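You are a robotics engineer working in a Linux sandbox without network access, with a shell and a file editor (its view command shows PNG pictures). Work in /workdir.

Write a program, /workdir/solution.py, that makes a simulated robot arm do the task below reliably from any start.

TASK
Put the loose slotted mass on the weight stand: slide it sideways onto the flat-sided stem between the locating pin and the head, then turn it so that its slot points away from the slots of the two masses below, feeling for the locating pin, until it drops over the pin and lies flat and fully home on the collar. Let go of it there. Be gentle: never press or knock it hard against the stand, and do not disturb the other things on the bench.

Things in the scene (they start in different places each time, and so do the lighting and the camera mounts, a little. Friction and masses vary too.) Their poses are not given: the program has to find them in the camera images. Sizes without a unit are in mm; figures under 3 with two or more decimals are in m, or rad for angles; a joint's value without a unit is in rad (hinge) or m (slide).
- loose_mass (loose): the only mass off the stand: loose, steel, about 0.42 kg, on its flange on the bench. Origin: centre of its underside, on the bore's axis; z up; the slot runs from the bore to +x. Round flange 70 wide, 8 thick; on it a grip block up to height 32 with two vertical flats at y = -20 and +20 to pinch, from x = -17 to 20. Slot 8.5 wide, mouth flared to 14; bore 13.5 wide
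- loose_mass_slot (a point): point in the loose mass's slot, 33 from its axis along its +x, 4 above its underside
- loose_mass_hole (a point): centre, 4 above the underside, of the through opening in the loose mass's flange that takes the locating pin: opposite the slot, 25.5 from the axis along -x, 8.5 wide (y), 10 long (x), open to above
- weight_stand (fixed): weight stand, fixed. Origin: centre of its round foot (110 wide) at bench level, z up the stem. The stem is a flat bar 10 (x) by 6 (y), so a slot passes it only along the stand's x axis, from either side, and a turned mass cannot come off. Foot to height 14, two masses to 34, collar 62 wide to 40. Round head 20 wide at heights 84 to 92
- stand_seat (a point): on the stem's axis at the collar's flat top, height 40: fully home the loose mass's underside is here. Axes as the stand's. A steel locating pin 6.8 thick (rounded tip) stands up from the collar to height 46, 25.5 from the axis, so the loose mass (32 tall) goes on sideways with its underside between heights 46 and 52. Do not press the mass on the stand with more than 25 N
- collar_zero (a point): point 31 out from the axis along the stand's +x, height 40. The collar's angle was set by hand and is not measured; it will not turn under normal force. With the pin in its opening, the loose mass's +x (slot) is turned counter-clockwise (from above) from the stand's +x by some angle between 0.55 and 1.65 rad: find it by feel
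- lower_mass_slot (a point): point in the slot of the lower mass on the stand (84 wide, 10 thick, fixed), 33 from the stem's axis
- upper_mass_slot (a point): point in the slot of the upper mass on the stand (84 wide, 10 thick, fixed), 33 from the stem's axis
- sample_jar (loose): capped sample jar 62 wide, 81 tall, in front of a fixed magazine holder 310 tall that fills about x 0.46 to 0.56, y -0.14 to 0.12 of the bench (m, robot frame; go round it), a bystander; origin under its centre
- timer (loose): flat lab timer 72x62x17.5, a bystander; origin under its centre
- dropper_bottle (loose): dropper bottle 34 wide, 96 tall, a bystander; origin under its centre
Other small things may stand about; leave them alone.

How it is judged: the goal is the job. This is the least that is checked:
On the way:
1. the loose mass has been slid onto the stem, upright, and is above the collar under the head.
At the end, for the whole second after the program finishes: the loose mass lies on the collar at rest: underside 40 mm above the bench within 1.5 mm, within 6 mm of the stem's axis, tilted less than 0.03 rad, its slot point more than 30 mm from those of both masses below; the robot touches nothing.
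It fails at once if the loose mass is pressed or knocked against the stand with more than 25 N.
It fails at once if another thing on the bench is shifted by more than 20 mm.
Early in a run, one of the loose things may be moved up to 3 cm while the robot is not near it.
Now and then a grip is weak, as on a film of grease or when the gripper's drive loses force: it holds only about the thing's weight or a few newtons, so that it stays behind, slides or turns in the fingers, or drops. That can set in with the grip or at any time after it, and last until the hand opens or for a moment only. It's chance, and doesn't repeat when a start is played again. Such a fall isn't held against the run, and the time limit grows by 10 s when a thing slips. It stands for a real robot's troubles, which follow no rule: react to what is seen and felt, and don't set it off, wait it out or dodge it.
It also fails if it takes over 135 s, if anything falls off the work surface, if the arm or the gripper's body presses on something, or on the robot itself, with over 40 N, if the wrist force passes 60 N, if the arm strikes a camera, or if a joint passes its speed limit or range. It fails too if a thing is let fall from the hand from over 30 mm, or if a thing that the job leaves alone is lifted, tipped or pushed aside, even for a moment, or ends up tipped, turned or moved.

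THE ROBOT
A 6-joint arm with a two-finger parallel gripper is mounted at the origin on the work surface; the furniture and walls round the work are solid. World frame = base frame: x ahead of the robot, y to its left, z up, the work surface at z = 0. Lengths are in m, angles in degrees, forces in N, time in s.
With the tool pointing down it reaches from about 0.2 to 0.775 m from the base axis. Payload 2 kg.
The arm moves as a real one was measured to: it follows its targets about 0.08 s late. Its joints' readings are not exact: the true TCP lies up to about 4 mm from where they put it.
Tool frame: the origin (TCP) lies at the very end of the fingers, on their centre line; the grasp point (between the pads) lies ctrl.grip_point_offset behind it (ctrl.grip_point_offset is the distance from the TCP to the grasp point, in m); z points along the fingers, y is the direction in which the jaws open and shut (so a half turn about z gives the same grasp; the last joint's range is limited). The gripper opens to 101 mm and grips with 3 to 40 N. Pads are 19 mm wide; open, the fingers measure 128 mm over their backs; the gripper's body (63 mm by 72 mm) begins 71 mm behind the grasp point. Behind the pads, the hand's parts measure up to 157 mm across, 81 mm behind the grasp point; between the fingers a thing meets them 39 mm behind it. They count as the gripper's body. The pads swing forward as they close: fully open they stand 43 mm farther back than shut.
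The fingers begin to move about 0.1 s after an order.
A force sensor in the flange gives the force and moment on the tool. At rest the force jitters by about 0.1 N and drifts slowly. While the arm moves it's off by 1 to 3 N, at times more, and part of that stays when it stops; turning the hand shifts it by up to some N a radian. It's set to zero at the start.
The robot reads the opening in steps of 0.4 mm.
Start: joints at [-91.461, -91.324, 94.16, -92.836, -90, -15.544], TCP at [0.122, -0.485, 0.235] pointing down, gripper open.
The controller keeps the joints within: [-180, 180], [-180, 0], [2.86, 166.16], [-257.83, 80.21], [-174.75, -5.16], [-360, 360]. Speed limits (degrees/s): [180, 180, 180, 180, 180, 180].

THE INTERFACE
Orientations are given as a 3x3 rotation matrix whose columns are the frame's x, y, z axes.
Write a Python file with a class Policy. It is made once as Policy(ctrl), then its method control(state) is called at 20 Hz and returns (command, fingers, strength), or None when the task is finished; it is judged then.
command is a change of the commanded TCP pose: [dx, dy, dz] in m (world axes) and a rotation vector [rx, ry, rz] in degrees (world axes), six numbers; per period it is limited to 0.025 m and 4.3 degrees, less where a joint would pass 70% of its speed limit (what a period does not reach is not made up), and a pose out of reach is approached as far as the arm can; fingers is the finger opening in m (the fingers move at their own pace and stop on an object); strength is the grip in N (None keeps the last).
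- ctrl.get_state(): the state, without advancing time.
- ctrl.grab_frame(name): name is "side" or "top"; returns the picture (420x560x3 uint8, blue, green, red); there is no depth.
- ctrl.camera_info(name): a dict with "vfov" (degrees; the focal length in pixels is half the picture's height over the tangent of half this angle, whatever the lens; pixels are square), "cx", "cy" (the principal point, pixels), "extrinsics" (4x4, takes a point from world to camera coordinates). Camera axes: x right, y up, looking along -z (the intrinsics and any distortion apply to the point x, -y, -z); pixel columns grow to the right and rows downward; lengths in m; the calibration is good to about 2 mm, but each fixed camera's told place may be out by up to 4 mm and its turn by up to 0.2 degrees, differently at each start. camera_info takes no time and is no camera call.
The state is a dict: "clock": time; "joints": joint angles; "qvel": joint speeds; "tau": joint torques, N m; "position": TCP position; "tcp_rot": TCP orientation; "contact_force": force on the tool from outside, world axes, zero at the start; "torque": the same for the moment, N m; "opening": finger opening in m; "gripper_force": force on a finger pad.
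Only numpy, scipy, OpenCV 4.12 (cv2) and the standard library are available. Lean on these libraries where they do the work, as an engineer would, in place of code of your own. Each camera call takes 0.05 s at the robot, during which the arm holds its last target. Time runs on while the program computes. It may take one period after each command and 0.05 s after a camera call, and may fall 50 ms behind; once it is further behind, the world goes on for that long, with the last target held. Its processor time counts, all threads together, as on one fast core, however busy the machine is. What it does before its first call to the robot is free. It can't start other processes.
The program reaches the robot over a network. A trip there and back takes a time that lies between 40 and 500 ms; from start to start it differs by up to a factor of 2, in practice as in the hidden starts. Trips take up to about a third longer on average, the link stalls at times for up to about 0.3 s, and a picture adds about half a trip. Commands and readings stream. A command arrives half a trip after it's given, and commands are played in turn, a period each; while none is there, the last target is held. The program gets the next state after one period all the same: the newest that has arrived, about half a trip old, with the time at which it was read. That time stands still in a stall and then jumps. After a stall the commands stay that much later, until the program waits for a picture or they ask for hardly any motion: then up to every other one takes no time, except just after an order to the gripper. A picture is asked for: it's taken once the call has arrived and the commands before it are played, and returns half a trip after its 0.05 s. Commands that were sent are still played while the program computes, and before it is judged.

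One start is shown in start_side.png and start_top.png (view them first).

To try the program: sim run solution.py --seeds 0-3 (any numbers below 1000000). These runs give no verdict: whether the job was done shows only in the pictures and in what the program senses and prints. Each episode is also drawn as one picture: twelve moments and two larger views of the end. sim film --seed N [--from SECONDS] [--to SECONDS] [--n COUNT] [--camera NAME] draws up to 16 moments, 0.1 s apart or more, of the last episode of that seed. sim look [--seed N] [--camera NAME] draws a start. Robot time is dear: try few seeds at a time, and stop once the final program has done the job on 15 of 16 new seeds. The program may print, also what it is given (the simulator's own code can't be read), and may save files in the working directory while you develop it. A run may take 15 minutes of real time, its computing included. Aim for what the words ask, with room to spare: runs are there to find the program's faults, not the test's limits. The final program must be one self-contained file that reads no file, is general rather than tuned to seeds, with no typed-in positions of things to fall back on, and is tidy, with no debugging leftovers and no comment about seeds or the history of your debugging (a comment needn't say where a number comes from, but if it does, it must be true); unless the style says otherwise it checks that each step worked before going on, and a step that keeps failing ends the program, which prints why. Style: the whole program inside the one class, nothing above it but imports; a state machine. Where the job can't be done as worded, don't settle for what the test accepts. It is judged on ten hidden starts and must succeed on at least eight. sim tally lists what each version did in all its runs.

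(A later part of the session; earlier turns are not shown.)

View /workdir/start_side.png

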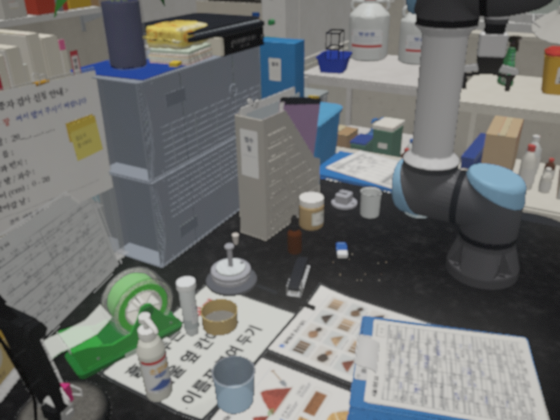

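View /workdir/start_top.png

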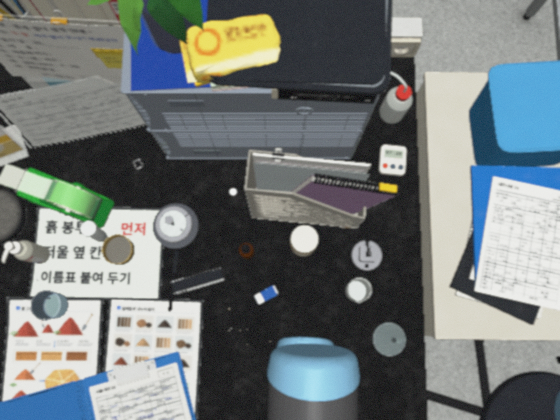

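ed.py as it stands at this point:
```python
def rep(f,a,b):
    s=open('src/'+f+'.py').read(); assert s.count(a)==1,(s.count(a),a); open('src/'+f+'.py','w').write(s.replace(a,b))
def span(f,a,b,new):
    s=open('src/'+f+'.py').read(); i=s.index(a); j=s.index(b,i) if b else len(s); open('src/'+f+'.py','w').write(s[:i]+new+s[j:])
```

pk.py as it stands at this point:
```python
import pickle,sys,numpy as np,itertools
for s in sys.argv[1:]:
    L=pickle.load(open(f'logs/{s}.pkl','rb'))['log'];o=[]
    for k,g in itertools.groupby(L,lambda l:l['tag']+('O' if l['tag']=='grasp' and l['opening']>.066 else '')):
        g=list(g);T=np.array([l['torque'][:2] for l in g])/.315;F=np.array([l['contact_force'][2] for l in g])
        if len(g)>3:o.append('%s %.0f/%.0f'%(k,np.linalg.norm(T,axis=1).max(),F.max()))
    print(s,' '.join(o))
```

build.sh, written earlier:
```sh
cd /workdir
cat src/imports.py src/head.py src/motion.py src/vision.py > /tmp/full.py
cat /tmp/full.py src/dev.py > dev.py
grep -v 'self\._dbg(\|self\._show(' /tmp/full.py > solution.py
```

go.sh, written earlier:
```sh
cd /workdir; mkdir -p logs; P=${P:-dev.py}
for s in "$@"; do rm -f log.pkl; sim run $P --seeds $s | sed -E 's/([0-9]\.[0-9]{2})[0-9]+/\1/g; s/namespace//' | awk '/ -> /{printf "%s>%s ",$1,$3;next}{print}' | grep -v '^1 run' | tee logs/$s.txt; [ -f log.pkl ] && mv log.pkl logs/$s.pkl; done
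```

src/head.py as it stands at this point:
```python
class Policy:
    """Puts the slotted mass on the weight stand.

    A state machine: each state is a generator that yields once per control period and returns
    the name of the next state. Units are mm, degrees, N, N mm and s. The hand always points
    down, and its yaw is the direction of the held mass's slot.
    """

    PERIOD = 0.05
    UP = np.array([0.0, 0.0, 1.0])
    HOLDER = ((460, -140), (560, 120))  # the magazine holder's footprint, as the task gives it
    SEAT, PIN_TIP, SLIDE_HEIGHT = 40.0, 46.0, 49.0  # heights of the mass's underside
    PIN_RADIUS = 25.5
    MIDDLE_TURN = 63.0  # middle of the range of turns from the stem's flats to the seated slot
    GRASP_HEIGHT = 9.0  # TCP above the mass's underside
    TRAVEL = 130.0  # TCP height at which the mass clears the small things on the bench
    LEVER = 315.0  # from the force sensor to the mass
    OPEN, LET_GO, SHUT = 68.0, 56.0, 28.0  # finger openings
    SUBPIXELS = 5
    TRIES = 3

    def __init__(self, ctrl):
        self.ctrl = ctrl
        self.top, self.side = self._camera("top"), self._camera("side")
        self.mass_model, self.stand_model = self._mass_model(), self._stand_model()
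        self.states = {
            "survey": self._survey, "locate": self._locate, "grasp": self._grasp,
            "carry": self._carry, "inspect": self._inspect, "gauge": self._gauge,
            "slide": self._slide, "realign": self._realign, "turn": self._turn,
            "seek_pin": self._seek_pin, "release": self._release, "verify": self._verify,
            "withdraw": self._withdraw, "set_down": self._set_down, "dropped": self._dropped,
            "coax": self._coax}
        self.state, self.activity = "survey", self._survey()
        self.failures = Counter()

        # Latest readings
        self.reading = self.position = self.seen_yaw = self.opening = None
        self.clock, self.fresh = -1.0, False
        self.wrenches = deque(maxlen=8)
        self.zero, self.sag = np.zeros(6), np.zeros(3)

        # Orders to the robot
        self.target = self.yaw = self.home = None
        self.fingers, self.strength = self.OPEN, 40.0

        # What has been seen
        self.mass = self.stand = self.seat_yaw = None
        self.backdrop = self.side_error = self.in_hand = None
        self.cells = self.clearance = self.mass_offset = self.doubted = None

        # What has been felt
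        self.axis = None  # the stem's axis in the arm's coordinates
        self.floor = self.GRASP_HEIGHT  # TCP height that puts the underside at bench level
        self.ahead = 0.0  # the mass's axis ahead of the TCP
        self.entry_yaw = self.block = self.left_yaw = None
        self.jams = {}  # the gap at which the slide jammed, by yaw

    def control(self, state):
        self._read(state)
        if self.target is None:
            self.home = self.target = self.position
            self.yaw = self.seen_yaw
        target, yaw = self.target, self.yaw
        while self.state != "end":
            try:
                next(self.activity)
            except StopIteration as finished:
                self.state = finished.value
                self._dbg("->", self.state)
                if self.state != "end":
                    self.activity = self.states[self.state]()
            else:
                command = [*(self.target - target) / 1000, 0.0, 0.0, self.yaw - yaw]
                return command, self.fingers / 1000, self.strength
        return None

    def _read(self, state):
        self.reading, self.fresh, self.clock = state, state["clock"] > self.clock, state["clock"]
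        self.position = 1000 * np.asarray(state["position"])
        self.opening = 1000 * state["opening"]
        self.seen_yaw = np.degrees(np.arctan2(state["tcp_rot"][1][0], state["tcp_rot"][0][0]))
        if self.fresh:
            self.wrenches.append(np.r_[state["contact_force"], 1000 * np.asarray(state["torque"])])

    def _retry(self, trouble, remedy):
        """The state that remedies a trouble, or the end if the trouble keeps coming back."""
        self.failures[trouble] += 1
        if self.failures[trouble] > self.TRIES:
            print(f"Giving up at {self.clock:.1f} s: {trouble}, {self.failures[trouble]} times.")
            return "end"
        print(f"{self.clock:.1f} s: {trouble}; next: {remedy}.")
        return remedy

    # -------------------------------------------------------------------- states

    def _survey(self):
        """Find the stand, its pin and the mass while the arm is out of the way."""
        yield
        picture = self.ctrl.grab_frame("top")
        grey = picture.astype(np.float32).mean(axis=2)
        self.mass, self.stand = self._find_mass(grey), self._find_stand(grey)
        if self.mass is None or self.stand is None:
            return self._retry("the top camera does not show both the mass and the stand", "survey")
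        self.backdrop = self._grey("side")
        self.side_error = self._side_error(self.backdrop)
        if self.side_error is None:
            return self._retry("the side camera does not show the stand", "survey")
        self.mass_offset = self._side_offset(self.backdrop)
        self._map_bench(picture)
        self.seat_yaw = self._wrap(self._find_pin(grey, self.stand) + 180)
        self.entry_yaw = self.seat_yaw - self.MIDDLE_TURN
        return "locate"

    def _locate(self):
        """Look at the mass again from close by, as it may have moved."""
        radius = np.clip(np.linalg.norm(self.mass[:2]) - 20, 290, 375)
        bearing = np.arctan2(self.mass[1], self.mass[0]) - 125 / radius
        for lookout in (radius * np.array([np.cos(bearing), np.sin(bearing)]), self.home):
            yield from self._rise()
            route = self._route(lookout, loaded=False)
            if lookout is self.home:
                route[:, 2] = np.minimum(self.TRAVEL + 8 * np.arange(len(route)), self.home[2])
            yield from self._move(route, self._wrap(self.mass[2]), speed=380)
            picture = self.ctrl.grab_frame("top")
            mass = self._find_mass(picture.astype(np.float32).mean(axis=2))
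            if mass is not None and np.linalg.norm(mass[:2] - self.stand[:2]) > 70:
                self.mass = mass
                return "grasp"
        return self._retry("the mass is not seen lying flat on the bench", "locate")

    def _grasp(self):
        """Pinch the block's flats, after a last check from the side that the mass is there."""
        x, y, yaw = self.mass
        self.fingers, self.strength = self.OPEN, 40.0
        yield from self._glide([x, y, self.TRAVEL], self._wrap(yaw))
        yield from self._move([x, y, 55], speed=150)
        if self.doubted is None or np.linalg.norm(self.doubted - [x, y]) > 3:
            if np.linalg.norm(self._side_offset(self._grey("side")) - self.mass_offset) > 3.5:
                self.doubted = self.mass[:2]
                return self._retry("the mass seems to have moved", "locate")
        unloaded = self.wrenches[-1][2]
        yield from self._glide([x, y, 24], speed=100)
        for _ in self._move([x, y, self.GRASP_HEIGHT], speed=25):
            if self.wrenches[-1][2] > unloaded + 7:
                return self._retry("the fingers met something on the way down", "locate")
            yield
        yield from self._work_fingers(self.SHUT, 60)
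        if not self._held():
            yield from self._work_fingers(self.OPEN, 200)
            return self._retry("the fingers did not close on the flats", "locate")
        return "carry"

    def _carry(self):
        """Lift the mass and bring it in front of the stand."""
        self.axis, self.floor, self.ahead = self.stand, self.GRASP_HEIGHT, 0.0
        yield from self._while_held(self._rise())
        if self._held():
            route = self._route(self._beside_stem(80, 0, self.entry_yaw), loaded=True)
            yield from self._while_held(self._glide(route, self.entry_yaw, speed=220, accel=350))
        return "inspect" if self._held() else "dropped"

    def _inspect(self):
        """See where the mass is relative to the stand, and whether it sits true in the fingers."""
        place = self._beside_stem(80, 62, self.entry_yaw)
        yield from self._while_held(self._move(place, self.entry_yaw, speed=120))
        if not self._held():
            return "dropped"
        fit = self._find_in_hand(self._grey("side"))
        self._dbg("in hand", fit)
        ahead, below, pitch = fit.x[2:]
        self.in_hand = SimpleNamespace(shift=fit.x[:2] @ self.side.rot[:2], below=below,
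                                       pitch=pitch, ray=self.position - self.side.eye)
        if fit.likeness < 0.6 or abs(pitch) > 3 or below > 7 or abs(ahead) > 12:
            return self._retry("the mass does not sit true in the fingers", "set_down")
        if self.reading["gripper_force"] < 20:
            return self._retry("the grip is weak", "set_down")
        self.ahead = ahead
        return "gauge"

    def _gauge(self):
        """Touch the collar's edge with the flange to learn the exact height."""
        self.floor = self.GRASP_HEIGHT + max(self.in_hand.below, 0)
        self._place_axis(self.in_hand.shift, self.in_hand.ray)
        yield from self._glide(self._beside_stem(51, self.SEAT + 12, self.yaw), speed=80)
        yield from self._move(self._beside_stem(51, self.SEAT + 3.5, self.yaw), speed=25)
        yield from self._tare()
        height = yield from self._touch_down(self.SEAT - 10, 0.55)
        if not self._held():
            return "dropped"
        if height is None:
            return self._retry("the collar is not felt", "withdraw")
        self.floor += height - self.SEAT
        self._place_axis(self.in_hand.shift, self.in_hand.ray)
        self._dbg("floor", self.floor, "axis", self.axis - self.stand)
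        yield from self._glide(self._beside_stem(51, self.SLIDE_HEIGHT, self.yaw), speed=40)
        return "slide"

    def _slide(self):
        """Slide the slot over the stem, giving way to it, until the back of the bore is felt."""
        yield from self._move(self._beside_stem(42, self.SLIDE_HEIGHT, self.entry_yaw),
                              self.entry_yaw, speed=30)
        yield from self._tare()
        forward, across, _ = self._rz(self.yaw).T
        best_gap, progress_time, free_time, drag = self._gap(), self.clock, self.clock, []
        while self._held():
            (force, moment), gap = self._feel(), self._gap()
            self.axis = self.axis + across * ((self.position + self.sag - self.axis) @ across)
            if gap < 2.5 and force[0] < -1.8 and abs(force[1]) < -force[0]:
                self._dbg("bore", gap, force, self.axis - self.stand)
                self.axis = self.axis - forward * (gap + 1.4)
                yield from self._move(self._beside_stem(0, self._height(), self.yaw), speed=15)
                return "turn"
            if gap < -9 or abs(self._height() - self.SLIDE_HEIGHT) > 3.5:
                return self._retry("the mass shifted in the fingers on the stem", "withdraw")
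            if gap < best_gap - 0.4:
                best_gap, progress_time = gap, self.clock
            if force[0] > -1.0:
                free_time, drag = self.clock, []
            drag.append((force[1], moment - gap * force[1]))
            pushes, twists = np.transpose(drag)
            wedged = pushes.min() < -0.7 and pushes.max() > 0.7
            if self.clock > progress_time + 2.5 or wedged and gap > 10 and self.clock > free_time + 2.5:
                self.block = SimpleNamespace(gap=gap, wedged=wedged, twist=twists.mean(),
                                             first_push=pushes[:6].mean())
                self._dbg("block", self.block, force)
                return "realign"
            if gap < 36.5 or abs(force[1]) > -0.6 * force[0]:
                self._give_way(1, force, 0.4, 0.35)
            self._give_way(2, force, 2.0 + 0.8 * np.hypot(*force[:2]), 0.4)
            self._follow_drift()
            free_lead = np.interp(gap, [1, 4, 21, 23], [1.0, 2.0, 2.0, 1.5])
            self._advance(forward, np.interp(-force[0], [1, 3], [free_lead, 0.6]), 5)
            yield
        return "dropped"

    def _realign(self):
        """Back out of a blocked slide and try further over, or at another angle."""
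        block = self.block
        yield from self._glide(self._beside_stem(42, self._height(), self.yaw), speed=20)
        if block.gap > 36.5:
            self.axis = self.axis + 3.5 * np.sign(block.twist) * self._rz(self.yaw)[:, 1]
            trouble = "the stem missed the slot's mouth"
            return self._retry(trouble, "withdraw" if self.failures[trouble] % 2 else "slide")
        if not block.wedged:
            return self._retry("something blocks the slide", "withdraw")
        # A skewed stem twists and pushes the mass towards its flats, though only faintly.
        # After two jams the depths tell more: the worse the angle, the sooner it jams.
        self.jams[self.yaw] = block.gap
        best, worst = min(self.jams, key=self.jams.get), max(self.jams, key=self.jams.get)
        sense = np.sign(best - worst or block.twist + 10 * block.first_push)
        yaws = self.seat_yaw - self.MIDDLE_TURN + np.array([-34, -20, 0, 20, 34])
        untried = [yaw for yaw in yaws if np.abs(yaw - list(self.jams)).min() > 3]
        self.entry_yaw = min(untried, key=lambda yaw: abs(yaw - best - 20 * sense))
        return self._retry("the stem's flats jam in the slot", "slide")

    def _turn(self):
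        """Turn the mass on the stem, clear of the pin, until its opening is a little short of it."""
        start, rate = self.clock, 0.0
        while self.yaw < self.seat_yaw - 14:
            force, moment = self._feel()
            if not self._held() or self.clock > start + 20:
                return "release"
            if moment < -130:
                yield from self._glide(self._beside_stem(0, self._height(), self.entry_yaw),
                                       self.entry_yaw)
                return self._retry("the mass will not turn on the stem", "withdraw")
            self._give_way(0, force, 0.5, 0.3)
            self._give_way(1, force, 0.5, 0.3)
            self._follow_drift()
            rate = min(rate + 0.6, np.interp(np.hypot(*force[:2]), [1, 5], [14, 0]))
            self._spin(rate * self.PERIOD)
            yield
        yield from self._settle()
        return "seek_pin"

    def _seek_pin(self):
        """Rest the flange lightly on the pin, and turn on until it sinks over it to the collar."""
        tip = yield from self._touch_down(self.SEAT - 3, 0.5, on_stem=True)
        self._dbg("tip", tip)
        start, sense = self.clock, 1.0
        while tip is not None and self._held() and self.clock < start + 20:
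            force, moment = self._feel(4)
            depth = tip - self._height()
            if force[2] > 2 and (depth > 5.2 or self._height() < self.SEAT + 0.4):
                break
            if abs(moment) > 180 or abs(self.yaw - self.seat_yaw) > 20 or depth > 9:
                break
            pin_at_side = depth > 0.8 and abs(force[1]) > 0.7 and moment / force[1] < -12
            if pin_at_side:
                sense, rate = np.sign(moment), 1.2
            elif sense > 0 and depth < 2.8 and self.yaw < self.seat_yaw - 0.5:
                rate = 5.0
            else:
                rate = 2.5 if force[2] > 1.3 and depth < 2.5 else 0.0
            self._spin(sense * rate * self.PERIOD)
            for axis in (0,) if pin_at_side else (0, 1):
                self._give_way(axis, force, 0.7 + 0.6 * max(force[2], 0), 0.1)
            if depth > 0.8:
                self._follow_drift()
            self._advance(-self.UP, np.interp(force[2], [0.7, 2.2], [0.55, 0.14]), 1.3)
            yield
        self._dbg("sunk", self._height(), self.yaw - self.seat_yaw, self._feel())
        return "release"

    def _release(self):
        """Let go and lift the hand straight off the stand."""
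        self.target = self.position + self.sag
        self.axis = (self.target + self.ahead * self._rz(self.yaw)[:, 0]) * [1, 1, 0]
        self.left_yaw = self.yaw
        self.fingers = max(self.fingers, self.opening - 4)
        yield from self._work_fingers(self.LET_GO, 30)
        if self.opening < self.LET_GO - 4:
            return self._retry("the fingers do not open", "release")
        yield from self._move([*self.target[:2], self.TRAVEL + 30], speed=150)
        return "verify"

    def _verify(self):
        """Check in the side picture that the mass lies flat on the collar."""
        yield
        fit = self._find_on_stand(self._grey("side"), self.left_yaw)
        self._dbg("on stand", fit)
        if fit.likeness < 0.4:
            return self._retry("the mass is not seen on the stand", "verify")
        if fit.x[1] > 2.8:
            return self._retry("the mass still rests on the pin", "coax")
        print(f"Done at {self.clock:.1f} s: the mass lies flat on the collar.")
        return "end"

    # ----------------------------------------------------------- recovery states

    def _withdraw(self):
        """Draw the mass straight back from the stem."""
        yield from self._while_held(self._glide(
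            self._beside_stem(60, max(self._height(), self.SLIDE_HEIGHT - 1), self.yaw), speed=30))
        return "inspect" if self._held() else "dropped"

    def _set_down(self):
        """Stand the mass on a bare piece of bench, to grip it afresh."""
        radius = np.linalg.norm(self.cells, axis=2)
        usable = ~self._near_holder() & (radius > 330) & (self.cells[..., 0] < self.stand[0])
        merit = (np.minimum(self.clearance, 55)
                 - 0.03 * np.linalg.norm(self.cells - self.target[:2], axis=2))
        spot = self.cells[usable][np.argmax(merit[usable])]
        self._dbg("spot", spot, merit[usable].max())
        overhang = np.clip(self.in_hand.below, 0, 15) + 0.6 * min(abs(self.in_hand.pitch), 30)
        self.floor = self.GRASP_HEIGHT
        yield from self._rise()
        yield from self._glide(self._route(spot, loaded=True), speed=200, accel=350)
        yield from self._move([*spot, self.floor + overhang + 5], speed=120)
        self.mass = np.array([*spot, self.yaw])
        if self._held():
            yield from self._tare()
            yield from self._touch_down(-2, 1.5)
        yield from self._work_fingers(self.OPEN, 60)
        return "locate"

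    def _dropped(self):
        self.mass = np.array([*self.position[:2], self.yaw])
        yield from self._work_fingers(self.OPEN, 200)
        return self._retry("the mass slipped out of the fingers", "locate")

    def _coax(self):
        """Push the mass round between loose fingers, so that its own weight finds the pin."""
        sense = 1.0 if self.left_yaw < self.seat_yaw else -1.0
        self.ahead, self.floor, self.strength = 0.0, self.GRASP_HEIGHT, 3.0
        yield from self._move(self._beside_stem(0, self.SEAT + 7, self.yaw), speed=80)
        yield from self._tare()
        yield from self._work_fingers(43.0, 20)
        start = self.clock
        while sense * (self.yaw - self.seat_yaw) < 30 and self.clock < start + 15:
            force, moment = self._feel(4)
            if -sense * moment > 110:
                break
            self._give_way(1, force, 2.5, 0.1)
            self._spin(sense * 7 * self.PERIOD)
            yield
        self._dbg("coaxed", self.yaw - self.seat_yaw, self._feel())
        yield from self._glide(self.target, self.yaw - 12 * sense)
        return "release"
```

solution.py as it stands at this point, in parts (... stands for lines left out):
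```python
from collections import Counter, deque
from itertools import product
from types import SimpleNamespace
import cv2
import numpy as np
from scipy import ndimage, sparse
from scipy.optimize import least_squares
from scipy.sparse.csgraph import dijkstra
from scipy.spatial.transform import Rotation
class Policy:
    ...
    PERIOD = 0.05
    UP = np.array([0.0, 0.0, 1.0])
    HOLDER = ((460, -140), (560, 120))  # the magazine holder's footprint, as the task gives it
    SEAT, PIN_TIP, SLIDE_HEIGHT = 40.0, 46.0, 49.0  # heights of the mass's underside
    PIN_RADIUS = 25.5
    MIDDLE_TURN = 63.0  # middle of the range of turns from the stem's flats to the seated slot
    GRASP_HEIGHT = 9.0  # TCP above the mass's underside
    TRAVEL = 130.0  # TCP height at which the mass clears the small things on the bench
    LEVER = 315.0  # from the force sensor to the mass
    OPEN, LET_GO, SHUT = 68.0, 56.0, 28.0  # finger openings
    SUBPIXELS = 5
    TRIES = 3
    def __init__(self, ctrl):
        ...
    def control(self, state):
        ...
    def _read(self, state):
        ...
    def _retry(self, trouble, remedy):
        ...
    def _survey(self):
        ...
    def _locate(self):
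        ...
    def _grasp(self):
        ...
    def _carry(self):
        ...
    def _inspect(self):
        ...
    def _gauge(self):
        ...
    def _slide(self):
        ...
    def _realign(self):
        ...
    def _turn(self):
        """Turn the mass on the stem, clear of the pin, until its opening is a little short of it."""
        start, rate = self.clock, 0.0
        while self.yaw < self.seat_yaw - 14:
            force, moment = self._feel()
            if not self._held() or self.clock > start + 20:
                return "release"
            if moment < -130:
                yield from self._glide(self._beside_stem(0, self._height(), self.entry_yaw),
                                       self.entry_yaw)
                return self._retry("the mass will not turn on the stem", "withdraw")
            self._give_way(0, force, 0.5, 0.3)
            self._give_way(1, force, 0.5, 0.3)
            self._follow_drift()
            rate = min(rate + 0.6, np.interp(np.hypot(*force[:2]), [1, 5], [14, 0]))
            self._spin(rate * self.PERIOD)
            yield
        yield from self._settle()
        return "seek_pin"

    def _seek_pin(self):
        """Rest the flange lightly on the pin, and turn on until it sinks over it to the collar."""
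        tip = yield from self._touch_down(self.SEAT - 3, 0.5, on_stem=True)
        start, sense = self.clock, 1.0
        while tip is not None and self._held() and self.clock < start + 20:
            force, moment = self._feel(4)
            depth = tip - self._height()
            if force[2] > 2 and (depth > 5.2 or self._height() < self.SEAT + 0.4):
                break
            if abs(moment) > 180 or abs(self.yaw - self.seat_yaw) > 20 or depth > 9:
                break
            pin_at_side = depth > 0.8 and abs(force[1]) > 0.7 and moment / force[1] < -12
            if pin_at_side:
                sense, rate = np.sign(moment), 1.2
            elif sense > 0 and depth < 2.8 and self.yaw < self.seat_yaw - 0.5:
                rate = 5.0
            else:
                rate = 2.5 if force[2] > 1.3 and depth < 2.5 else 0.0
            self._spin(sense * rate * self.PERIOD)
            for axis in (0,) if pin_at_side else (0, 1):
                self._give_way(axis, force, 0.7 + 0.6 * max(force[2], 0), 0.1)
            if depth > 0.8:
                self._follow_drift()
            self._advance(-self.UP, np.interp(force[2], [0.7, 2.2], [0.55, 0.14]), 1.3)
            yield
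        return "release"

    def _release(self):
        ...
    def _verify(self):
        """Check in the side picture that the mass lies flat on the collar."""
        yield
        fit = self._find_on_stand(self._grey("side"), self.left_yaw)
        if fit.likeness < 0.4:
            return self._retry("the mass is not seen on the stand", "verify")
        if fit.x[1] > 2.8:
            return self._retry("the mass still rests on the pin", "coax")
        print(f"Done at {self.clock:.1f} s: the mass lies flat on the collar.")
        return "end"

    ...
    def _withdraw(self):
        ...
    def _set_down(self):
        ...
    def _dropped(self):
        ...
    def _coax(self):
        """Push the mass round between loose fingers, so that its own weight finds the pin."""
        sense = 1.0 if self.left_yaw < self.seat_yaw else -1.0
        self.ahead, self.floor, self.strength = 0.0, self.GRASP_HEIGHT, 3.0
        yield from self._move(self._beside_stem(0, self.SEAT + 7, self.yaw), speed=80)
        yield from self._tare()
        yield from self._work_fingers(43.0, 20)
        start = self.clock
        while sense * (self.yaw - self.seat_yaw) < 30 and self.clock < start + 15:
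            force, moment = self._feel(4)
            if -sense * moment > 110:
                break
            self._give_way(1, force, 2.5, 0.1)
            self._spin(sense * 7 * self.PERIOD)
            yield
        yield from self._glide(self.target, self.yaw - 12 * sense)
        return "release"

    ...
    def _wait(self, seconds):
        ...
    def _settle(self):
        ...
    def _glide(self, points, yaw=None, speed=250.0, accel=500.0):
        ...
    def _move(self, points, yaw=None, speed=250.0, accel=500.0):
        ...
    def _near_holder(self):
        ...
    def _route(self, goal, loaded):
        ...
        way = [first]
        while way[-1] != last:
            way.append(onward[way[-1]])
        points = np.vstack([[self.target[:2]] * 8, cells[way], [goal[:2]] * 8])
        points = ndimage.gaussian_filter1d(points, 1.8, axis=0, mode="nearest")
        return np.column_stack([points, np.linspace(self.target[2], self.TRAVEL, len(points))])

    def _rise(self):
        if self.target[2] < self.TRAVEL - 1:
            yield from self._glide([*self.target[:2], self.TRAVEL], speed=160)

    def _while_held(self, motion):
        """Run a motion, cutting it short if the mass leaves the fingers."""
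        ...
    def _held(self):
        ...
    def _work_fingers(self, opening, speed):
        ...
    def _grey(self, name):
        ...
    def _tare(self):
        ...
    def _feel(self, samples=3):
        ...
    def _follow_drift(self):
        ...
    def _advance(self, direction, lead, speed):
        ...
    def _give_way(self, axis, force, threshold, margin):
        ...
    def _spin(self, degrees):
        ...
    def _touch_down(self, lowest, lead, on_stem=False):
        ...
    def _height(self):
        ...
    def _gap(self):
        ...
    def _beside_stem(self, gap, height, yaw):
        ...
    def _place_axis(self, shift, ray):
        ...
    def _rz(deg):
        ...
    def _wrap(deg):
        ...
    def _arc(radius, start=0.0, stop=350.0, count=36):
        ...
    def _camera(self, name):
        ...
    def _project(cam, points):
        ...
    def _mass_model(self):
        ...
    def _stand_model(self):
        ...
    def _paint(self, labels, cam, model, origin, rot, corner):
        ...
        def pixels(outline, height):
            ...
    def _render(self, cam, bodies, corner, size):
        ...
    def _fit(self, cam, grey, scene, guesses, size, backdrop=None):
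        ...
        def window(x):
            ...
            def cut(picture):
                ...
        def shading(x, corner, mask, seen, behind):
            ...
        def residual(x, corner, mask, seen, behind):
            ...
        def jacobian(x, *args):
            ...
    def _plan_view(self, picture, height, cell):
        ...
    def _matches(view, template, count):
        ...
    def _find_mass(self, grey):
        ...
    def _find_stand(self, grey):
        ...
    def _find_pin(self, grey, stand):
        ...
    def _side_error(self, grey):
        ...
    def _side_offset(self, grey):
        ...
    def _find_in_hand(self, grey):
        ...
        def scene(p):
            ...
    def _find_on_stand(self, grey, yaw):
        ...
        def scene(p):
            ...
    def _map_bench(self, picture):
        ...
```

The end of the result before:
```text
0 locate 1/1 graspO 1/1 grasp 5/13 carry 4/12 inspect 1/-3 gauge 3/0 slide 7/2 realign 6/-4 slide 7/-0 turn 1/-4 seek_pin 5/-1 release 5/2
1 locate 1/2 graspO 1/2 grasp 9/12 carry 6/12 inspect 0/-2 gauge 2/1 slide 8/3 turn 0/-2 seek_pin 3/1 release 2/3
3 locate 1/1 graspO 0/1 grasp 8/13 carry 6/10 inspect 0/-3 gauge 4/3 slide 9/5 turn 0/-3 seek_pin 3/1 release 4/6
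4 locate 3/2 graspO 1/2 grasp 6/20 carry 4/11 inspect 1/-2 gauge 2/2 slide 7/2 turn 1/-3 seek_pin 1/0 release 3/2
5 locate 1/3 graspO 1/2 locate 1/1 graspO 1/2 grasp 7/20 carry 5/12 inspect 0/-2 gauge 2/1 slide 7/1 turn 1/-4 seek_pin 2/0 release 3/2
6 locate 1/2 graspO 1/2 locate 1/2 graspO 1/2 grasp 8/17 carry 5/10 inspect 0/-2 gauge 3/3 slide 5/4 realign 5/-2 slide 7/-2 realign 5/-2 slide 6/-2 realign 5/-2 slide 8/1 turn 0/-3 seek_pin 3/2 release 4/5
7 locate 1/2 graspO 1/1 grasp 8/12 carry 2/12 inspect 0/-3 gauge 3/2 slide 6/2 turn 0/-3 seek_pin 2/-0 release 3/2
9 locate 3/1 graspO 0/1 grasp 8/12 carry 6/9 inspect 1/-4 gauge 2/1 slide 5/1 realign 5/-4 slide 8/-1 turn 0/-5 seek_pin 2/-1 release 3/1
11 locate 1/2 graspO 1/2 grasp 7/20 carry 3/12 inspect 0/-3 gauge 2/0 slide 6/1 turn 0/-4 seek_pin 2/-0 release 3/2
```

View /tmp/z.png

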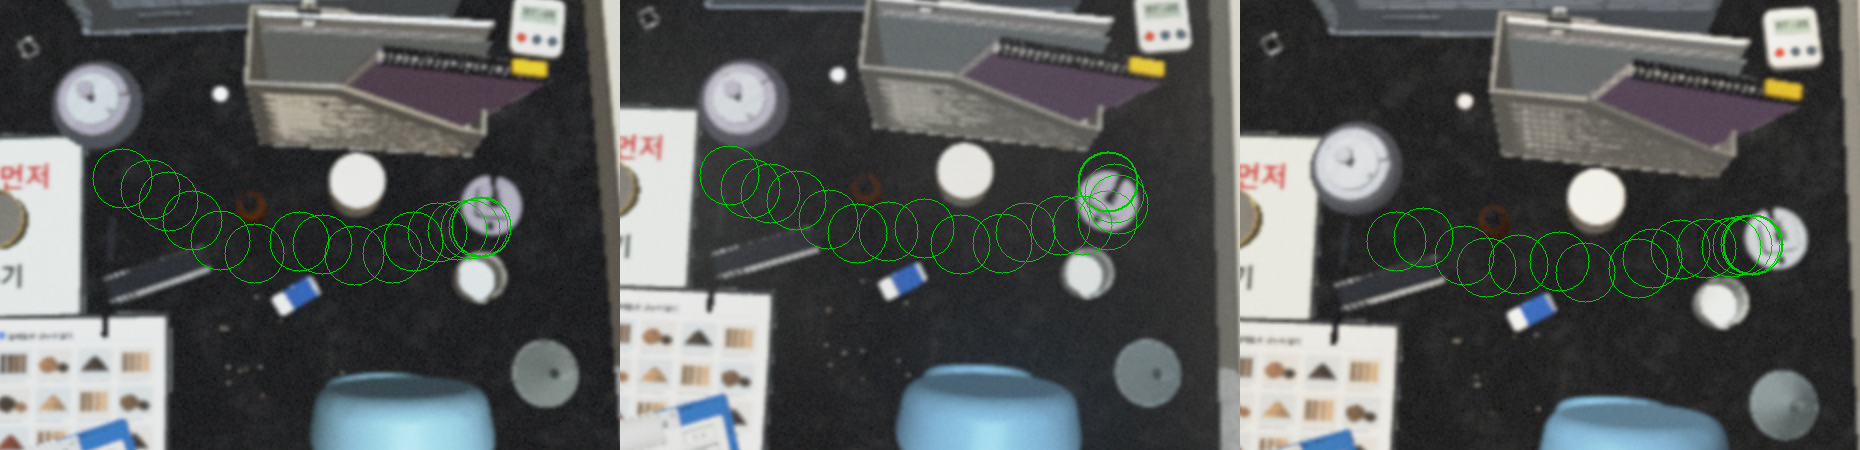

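```bash
cd /workdir; grep -c "self.jams" src/head.py; python3 - <<'E'
from ed import *
rep('head','''        yield from self._while_held(self._rise())
''','''        aside = self.target[:2] + self._step_clear(self.target[:2])
        lift = [self.target + 3 * self.UP, [*aside, 30], [*aside, self.TRAVEL]]
        yield from self._while_held(self._glide(lift, speed=150))
''')
rep('motion','''    def _rise(self):''','''    def _step_clear(self, place):
        """A small level step that takes the mass away from a close neighbour."""
        offsets = self.cells - place
        near = np.linalg.norm(offsets, axis=2) < 16
        plane = np.column_stack([offsets[near], np.ones(near.sum())])
        *slope, clearance = np.linalg.lstsq(plane, self.clearance[near], rcond=None)[0]
        return np.clip(50 - clearance, 0, 12) * np.array(slope)

    def _rise(self):''')
E
sh build.sh
cat > mkfault.sh <<'E'
# usage: mkfault.sh "condition" mode
cat dev.py > fault.py; cat >> fault.py <<EOF

_Dev=Policy
class Policy(_Dev):
    t0=None; over=False
    def control(s,st):
        r=super().control(st)
        if r is None: return r
        c,f,g=r
        if s.t0 is None and ($1):
            s.t0=s.clock; s.n=0; print(round(s.clock,1),'FAULT $2')
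            if '$2'=='release': s.state='release'; s.activity=s._release()
        if s.t0 is not None and not s.over:
            s.n+=1
            if f>.045: s.over=True
            elif '$2'=='weak': g=3.
            elif '$2'=='loose': f=.0404
            elif '$2'=='drop' and s.n<8: f=.042
        return c,f,g
EOF
E
F=' 0.0 \|mass \[\|side offset\|printed'
sh mkfault.sh "s.state=='carry' and s.position[1]>0" drop; P=fault.py sh go.sh 7 | grep -v "$F"
sh mkfault.sh "s.state=='slide' and s._gap()<30" weak; P=fault.py sh go.sh 4 | grep -v "$F"
sh mkfault.sh "s.state=='seek_pin' and s._height()<46.3" release; P=fault.py sh go.sh 2 | grep -v "$F"; python3 pk.py 7 4 2
```

```text
4
seed 7: ran (66.89 s, 4.42 s of it while the program computed)
  peaks (forces smoothed over 0.04 s; joint_speed as a share of its limit): {'wrist_N': 12.89, 'joint_speed': 0.44}
14.2>carry 15.0>dropped     16.1 s: the mass slipped out of the fingers; next: locate.
26.5>carry     29.9 FAULT drop
31.0>dropped     32.2 s: the mass slipped out of the fingers; next: locate.
    38.7 s: the mass is not seen lying flat on the bench; next: locate.
    47.5 s: the mass is not seen lying flat on the bench; next: locate.
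    56.0 s: the mass is not seen lying flat on the bench; next: locate.
    Giving up at 64.6 s: the mass is not seen lying flat on the bench, 4 times.
64.6>end seed 7 drawn, picture: /workdir/pics/film_26_7.png
seed 4: ran (60.23 s, 2.83 s of it while the program computed)
  peaks (forces smoothed over 0.04 s; joint_speed as a share of its limit): {'wrist_N': 12.45, 'joint_speed': 0.33}
13.9>carry 17.0>inspect     18.4 in hand (x=array([ 1.2 , -2.31,  2.42, -0.86, -0.14]), misfit=0.14, likeness=0.92)
18.4>gauge     23.9 floor 10.74 axis [ 4.2  -1.27  0.  ]
24.3>slide     30.1 FAULT weak
    40.9 bore -3.65 [-2.29 -0.37  1.34] [ 4.21 -1.26  0.  ]
41.7>turn 46.4>seek_pin     48.4 tip 47.59
    54.7 sunk 42.38 -0.42 (array([-1.5 ,  0.48,  3.11]), 1.03)
54.7>release 58.1>verify     58.1 on stand (x=array([-0.13, -0.41]), misfit=0.15, likeness=0.92)
    Done at 58.1 s: the mass lies flat on the collar.
58.1>end seed 4 drawn, picture: /workdir/pics/film_27_4.png
seed 2: ran (64.87 s, 3.08 s of it while the program computed)
  peaks (forces smoothed over 0.04 s; joint_speed as a share of its limit): {'wrist_N': 11.63, 'joint_speed': 0.38}
13.9>carry 16.7>inspect     18.2 in hand (x=array([ 0.2 , -2.38, -3.06, -1.54, -0.77]), misfit=0.14, likeness=0.93)
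18.2>gauge     23.7 floor 10.19 axis [-1.5  -1.28  0.  ]
24.1>slide     38.5 bore -1.37 [-1.88 -0.23  1.02] [-1.5  -1.27  0.  ]
39.2>turn 44.1>seek_pin     46.8 FAULT release
50.2>verify     50.2 on stand (x=array([1.42, 3.39]), misfit=0.14, likeness=0.78)
    50.2 s: the mass still rests on the pin; next: coax.
50.2>coax     59.5 coaxed 15.63 (array([1.53, 2.26, 0.39]), -120.46)
59.8>release 62.7>verify     62.8 on stand (x=array([ 1.24, -1.46]), misfit=0.14, likeness=0.83)
    Done at 62.8 s: the mass lies flat on the collar.
62.8>end seed 2 drawn, picture: /workdir/pics/film_28_2.png
7 locate 1/2 graspO 1/2 grasp 4/19 carry 4/4 dropped 0/1 locate 1/1 graspO 1/2 grasp 7/12 carry 3/12 dropped 1/2 locate 3/3
4 locate 3/2 graspO 1/1 grasp 6/20 carry 4/12 inspect 1/-2 gauge 2/2 slide 6/1 turn 1/-3 seek_pin 1/0 release 1/0
2 locate 2/3 graspO 0/2 grasp 6/14 carry 4/10 inspect 0/-2 gauge 2/4 slide 7/1 turn 0/-3 seek_pin 0/-3 release 0/0 coax 4/1 release 5/1
```

```bash
cd /workdir; python3 plot.py logs/2.pkl 45 63; python3 - <<'E'
import pickle,cv2,numpy as np
np.set_printoptions(precision=1,suppress=True)
d=pickle.load(open('logs/7.pkl','rb'));P=[p for p in d['pics'] if p[1]=='top']
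cv2.imwrite('/tmp/z.png',np.hstack([cv2.resize(p[2][170:350,150:430],None,fx=3,fy=3) for p in (P[0],P[-1])]))
for l in d['log'][::2]:
    if 13.4<l['clock']<15.2 or 30<l['clock']<31.6: print('%.2f'%l['clock'],l['position']*1e3,l['contact_force'],round(l['opening']*1e3,1),round(l['gripper_force'],1))
E
sim film --seed 7 --from 30 --to 31.5 --n 12 --camera side
```

View /tmp/z.png

View /workdir/pics/part_2_7.png

View /tmp/p.png

```text
13.44 [ 377.1 -187.8    9. ] [-3.5  0.4  0.6] 46.5 0.0
13.53 [ 377.6 -188.4    9.4] [-1.9 -2.5  2.3] 41.5 1.7
13.60 [ 377.7 -188.6    9.7] [-5.7  0.3 19.4] 39.1 31.2
13.68 [ 377.7 -188.6    9.7] [-4.3 -0.9 11.7] 39.1 34.6
13.78 [ 377.7 -188.5    9.7] [-1.8 -2.6  4.9] 39.1 37.5
13.94 [ 377.7 -188.5    9.5] [-1.3 -3.   3.6] 39.1 28.2
14.04 [ 377.7 -188.5    9.5] [-1.3 -3.   3.6] 39.1 28.2
14.15 [ 377.7 -188.5    9.5] [-1.3 -2.9  3.7] 39.1 28.2
14.22 [ 377.7 -188.5    9.5] [-1.3 -2.9  3.6] 39.1 28.2
14.30 [ 377.7 -188.5    9.5] [-1.1 -3.   3.6] 39.1 28.2
14.40 [ 377.7 -188.5    9.5] [-1.1 -3.   3.8] 39.1 28.2
14.54 [ 377.7 -188.5    9.5] [-1.2 -3.   3.7] 39.1 28.2
14.64 [ 377.4 -188.1    9.7] [-3.1 -0.1 -3.5] 39.1 27.6
14.75 [ 377.1 -187.7   11.4] [-3.2 -0.4 -3.3] 39.1 26.0
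14.82 [ 377.1 -187.8   14.4] [-3.2  0.7 -2.8] 39.1 25.9
14.93 [ 377.6 -188.    23.2] [-4.6  1.9 -1.4] 38.7 26.8
15.03 [ 378.3 -188.7   34.1] [-4.   0.5 -0.4] 29.1 0.0
15.14 [ 378.3 -188.7   47.9] [-2.8  0.6 -0.7] 28.0 0.0
30.09 [353.7  32.9 129.8] [-3.7  1.4 -5. ] 39.1 38.3
30.20 [360.7  55.1 129.8] [-1.   0.1 -4.4] 39.1 38.3
30.28 [359.7  72.8 129.7] [-0.9  0.7 -3.2] 39.1 38.3
30.39 [351.3  94.9 129.6] [-3.   0.1 -5.1] 39.1 38.3
30.52 [344.3 120.9 129.7] [-3.3 -0.7 -3.7] 39.1 38.3
30.62 [349.1 141.3 130.2] [-1.3  2.9  1. ] 41.9 0.0
30.71 [358.7 156.8 130.2] [-2.7 -0.3 -0.2] 41.9 0.0
30.81 [371.5 172.7 130.2] [-3.  -1.2  0.3] 41.9 0.0
30.91 [383.4 189.3 130.1] [-1.8  0.3 -0.7] 40.1 0.0
30.99 [392.  203.5 130. ] [-2.8  0.5 -1.3] 29.5 0.0
31.12 [404.3 224.  130.1] [-2.  -0.2  1.4] 28.0 0.0
31.22 [413.  239.9 130. ] [-2.7  1.  -0.3] 28.0 0.0
31.25 [415.2 245.2 130. ] [-2.6  0.3  0. ] 28.0 0.0
31.38 [421.7 266.4 130. ] [-2.4  1.5  1.7] 28.0 0.0
31.51 [426.7 281.9 130. ] [-1.3  2.   0. ] 28.0 0.0
picture: /workdir/pics/part_2_7.png
```

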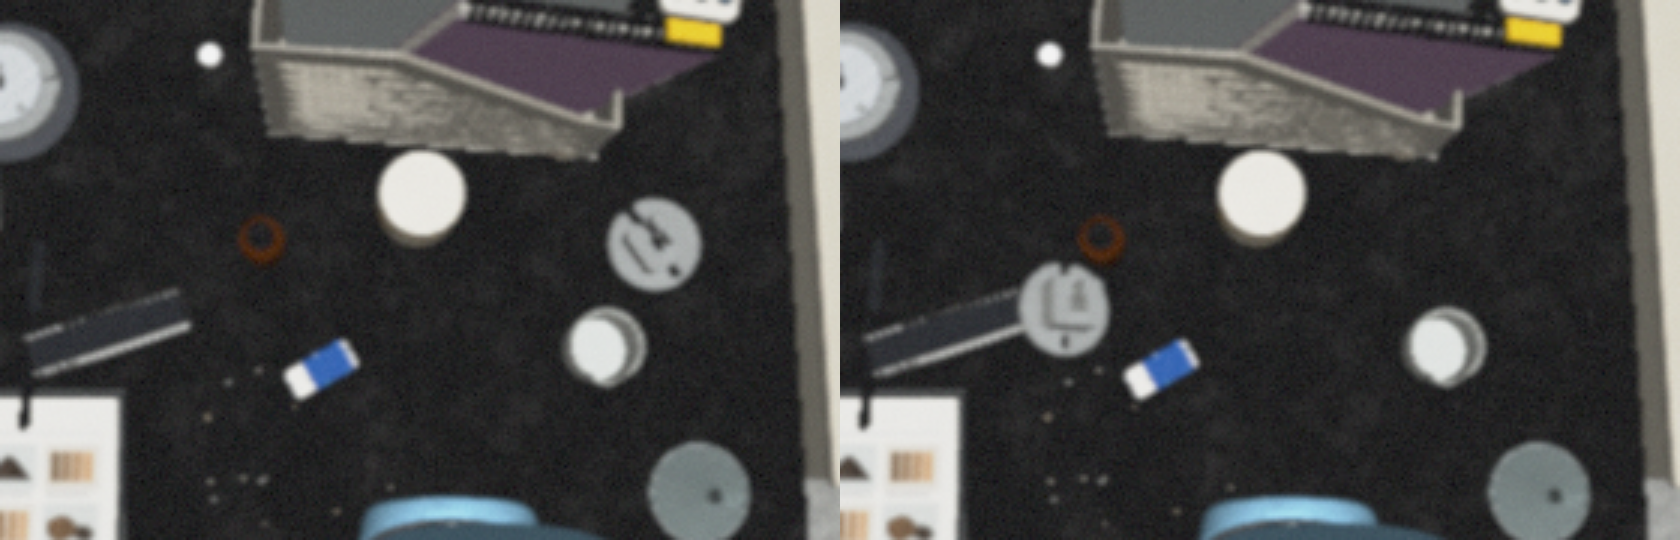

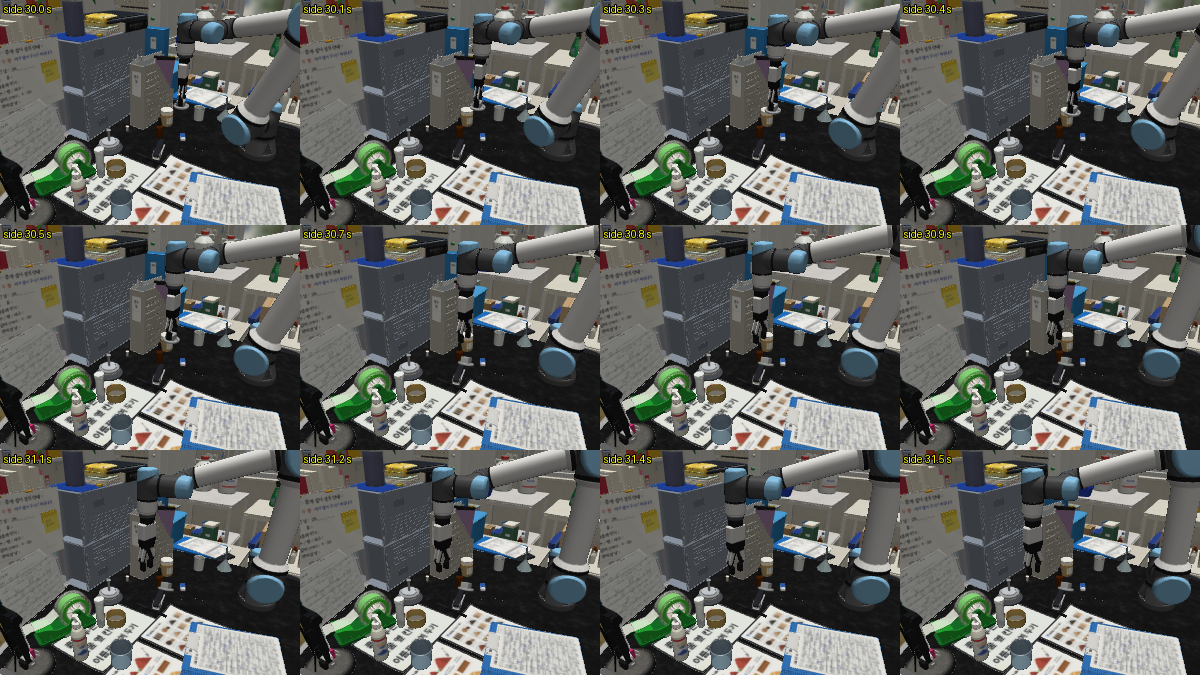

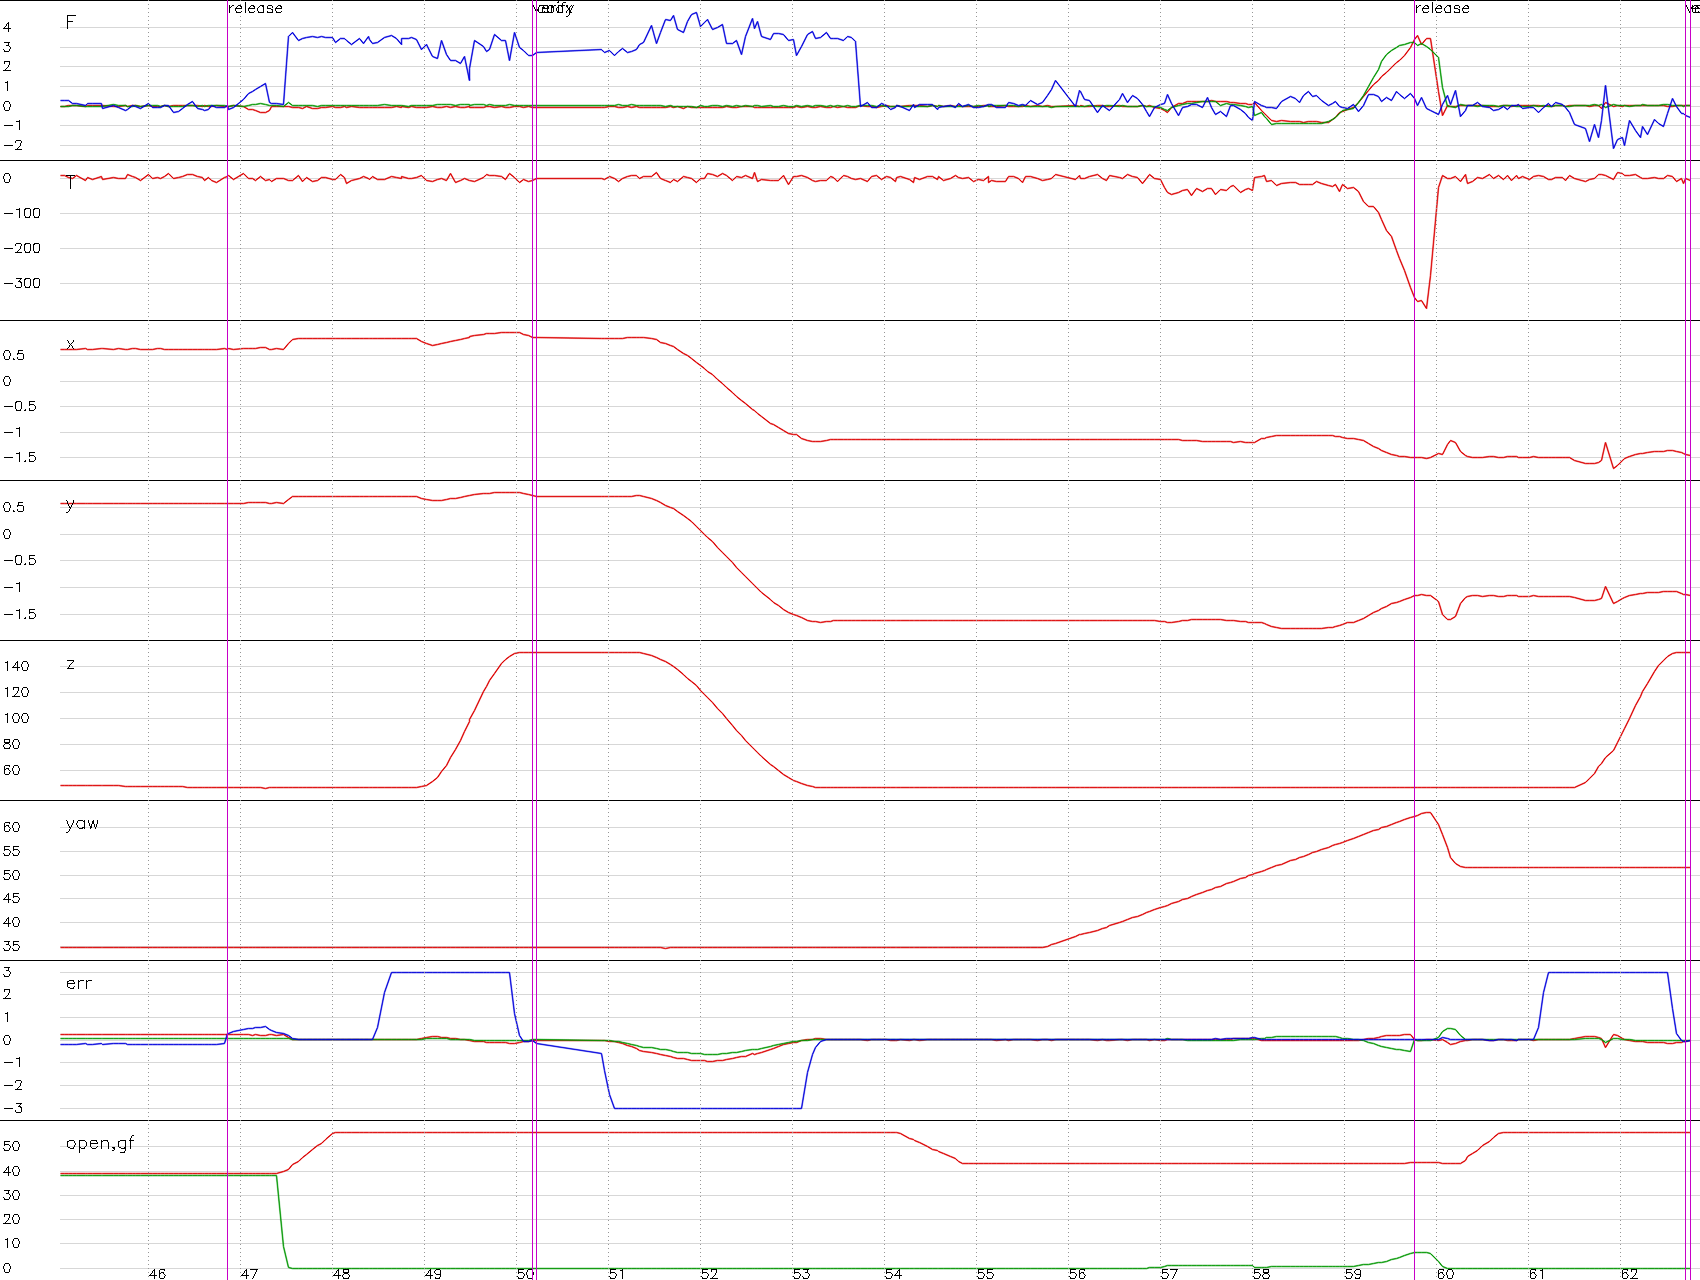

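```bash
cd /workdir; cp logs/7.pkl lean1.pkl; python3 - <<'E'
from ed import *
span('head','        while sense * (self.yaw - self.seat_yaw) < 30','        return "release"','''        overrun = 2 + 4 * self.failures["the mass still rests on the pin"]
        while sense * (self.yaw - self.seat_yaw) < overrun and self.clock < start + 15:
            force, moment = self._feel(4)
            if -sense * moment > 90:
                break
            self._give_way(1, force, 2.5, 0.1)
            self._spin(sense * (8 if sense * (self.yaw - self.seat_yaw) < 0 else 3) * self.PERIOD)
            yield
        self._dbg("coaxed", self.yaw - self.seat_yaw, self._feel())
        yield from self._move(self.target, self.yaw - 6 * sense)
''')
rep('head','fit.x[1] > 2.8','fit.x[1] > 1.9')
E
sh build.sh; F=' 0.0 \|side offset\|printed'
sh mkfault.sh "s.state=='slide' and s._gap()<41" drop; sed -i 's/TRIES = 3/TRIES = 1/' fault.py; P=fault.py sh go.sh 4 | grep -v "$F"; cp logs/4.pkl lean2.pkl
sh mkfault.sh "s.state=='gauge' and s._height()<42" drop; sed -i 's/TRIES = 3/TRIES = 1/' fault.py; P=fault.py sh go.sh 10 | grep -v "$F"; cp logs/10.pkl lean3.pkl
python3 - <<'E'
import pickle,cv2,numpy as np,glob,os
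T=[]
for n,s in(('lean2',4),('lean3',10)):
    d=pickle.load(open(n+'.pkl','rb'));P=[p for p in d['pics'] if p[1]=='top']
    f=cv2.imread(max(glob.glob(f'pics/film_*_{s}.png'),key=os.path.getmtime))
    T.append(np.hstack([cv2.resize(P[-1][2][160:300,110:250],(560,560),interpolation=2),cv2.resize(f[890:1030,780:920],(560,560),interpolation=2)]))
cv2.imwrite('/tmp/z.png',np.vstack(T))
E
```

View /tmp/z.png

```text
seed 4: ran (47.25 s, 3.7 s of it while the program computed)
  peaks (forces smoothed over 0.04 s; joint_speed as a share of its limit): {'wrist_N': 12.45, 'joint_speed': 0.45}
0.0>locate     6.2 mass [414.85 116.9   30.8 ] [[0.2, 0.33], [0.2, 0.41], [0.11, 0.97]]
14.0>carry 17.1>inspect     18.5 in hand (x=array([ 1.11, -2.3 ,  2.52, -0.8 , -0.41]), misfit=0.14, likeness=0.92)
18.5>gauge     24.1 floor 10.71 axis [ 4.25 -1.38  0.  ]
24.5>slide     26.5 FAULT drop
27.5>dropped     28.6 s: the mass slipped out of the fingers; next: locate.
28.6>locate     31.7 mass [556.89 298.67  40.31] [[0.19, 0.36], [0.2, 0.43], [0.19, 0.55]]
    36.2 mass [556.73 298.49  39.66] [[0.21, 0.36], [0.19, 0.32], [0.19, 0.56]]
    36.2 s: the mass is not seen lying flat on the bench; next: locate.
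36.2>locate     40.6 mass [560. 300.  40.] [[0.19, 0.35], [0.19, 0.37], [0.2, 0.4]]
    45.1 mass [557.89 297.91  39.81] [[0.21, 0.34], [0.2, 0.34], [0.2, 0.58]]
    Giving up at 45.1 s: the mass is not seen lying flat on the bench, 2 times.
45.1>end seed 4 drawn, picture: /workdir/pics/film_29_4.png
seed 10: stopped at 57.79 s: the force at the wrist passed 60 N (57.79 s, 3.39 s of it while the program computed)
  peaks (forces smoothed over 0.04 s; joint_speed as a share of its limit): {'wrist_N': 60.32, 'joint_speed': 0.28}
0.0>locate     5.9 mass [407.24 101.56 -23.98] [[0.2, 0.33], [0.21, 0.67], [0.11, 0.97]]
13.5>carry 16.6>inspect     18.0 in hand (x=array([-0.53, -1.25,  2.25, -1.32,  1.01]), misfit=0.14, likeness=0.93)
18.0>gauge     22.8 FAULT drop
    23.3 floor 10.58 axis [ 1.63 -0.24  0.  ]
23.7>slide     33.8 block (gap=33.51, wedged=True, twist=24.17, first_push=-0.16) [-3.62  0.83  0.81]
33.8>realign     34.6 s: the stem's flats jam in the slot; next: slide.
34.6>slide     50.6 block (gap=31.20, wedged=False, twist=-22.47, first_push=0.11) [-10.16  -0.09   9.4 ]
50.6>realign     51.5 s: something blocks the slide; next: withdraw.
51.5>withdraw 52.4>inspect     53.6 in hand (x=array([  2.74, -14.64,  -1.68,   5.76,   4.58]), misfit=0.20, likeness=0.75)
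    53.6 s: the mass does not sit true in the fingers; next: set_down.
53.6>set_down     53.6 spot [450. 230.] 54.04
seed 10 drawn, picture: /workdir/pics/film_30_10.png
cp: cannot stat 'logs/10.pkl': No such file or directory
Traceback (most recent call last):
  File "<stdin>", line 4, in <module>
FileNotFoundError: [Errno 2] No such file or directory: 'lean3.pkl'
```

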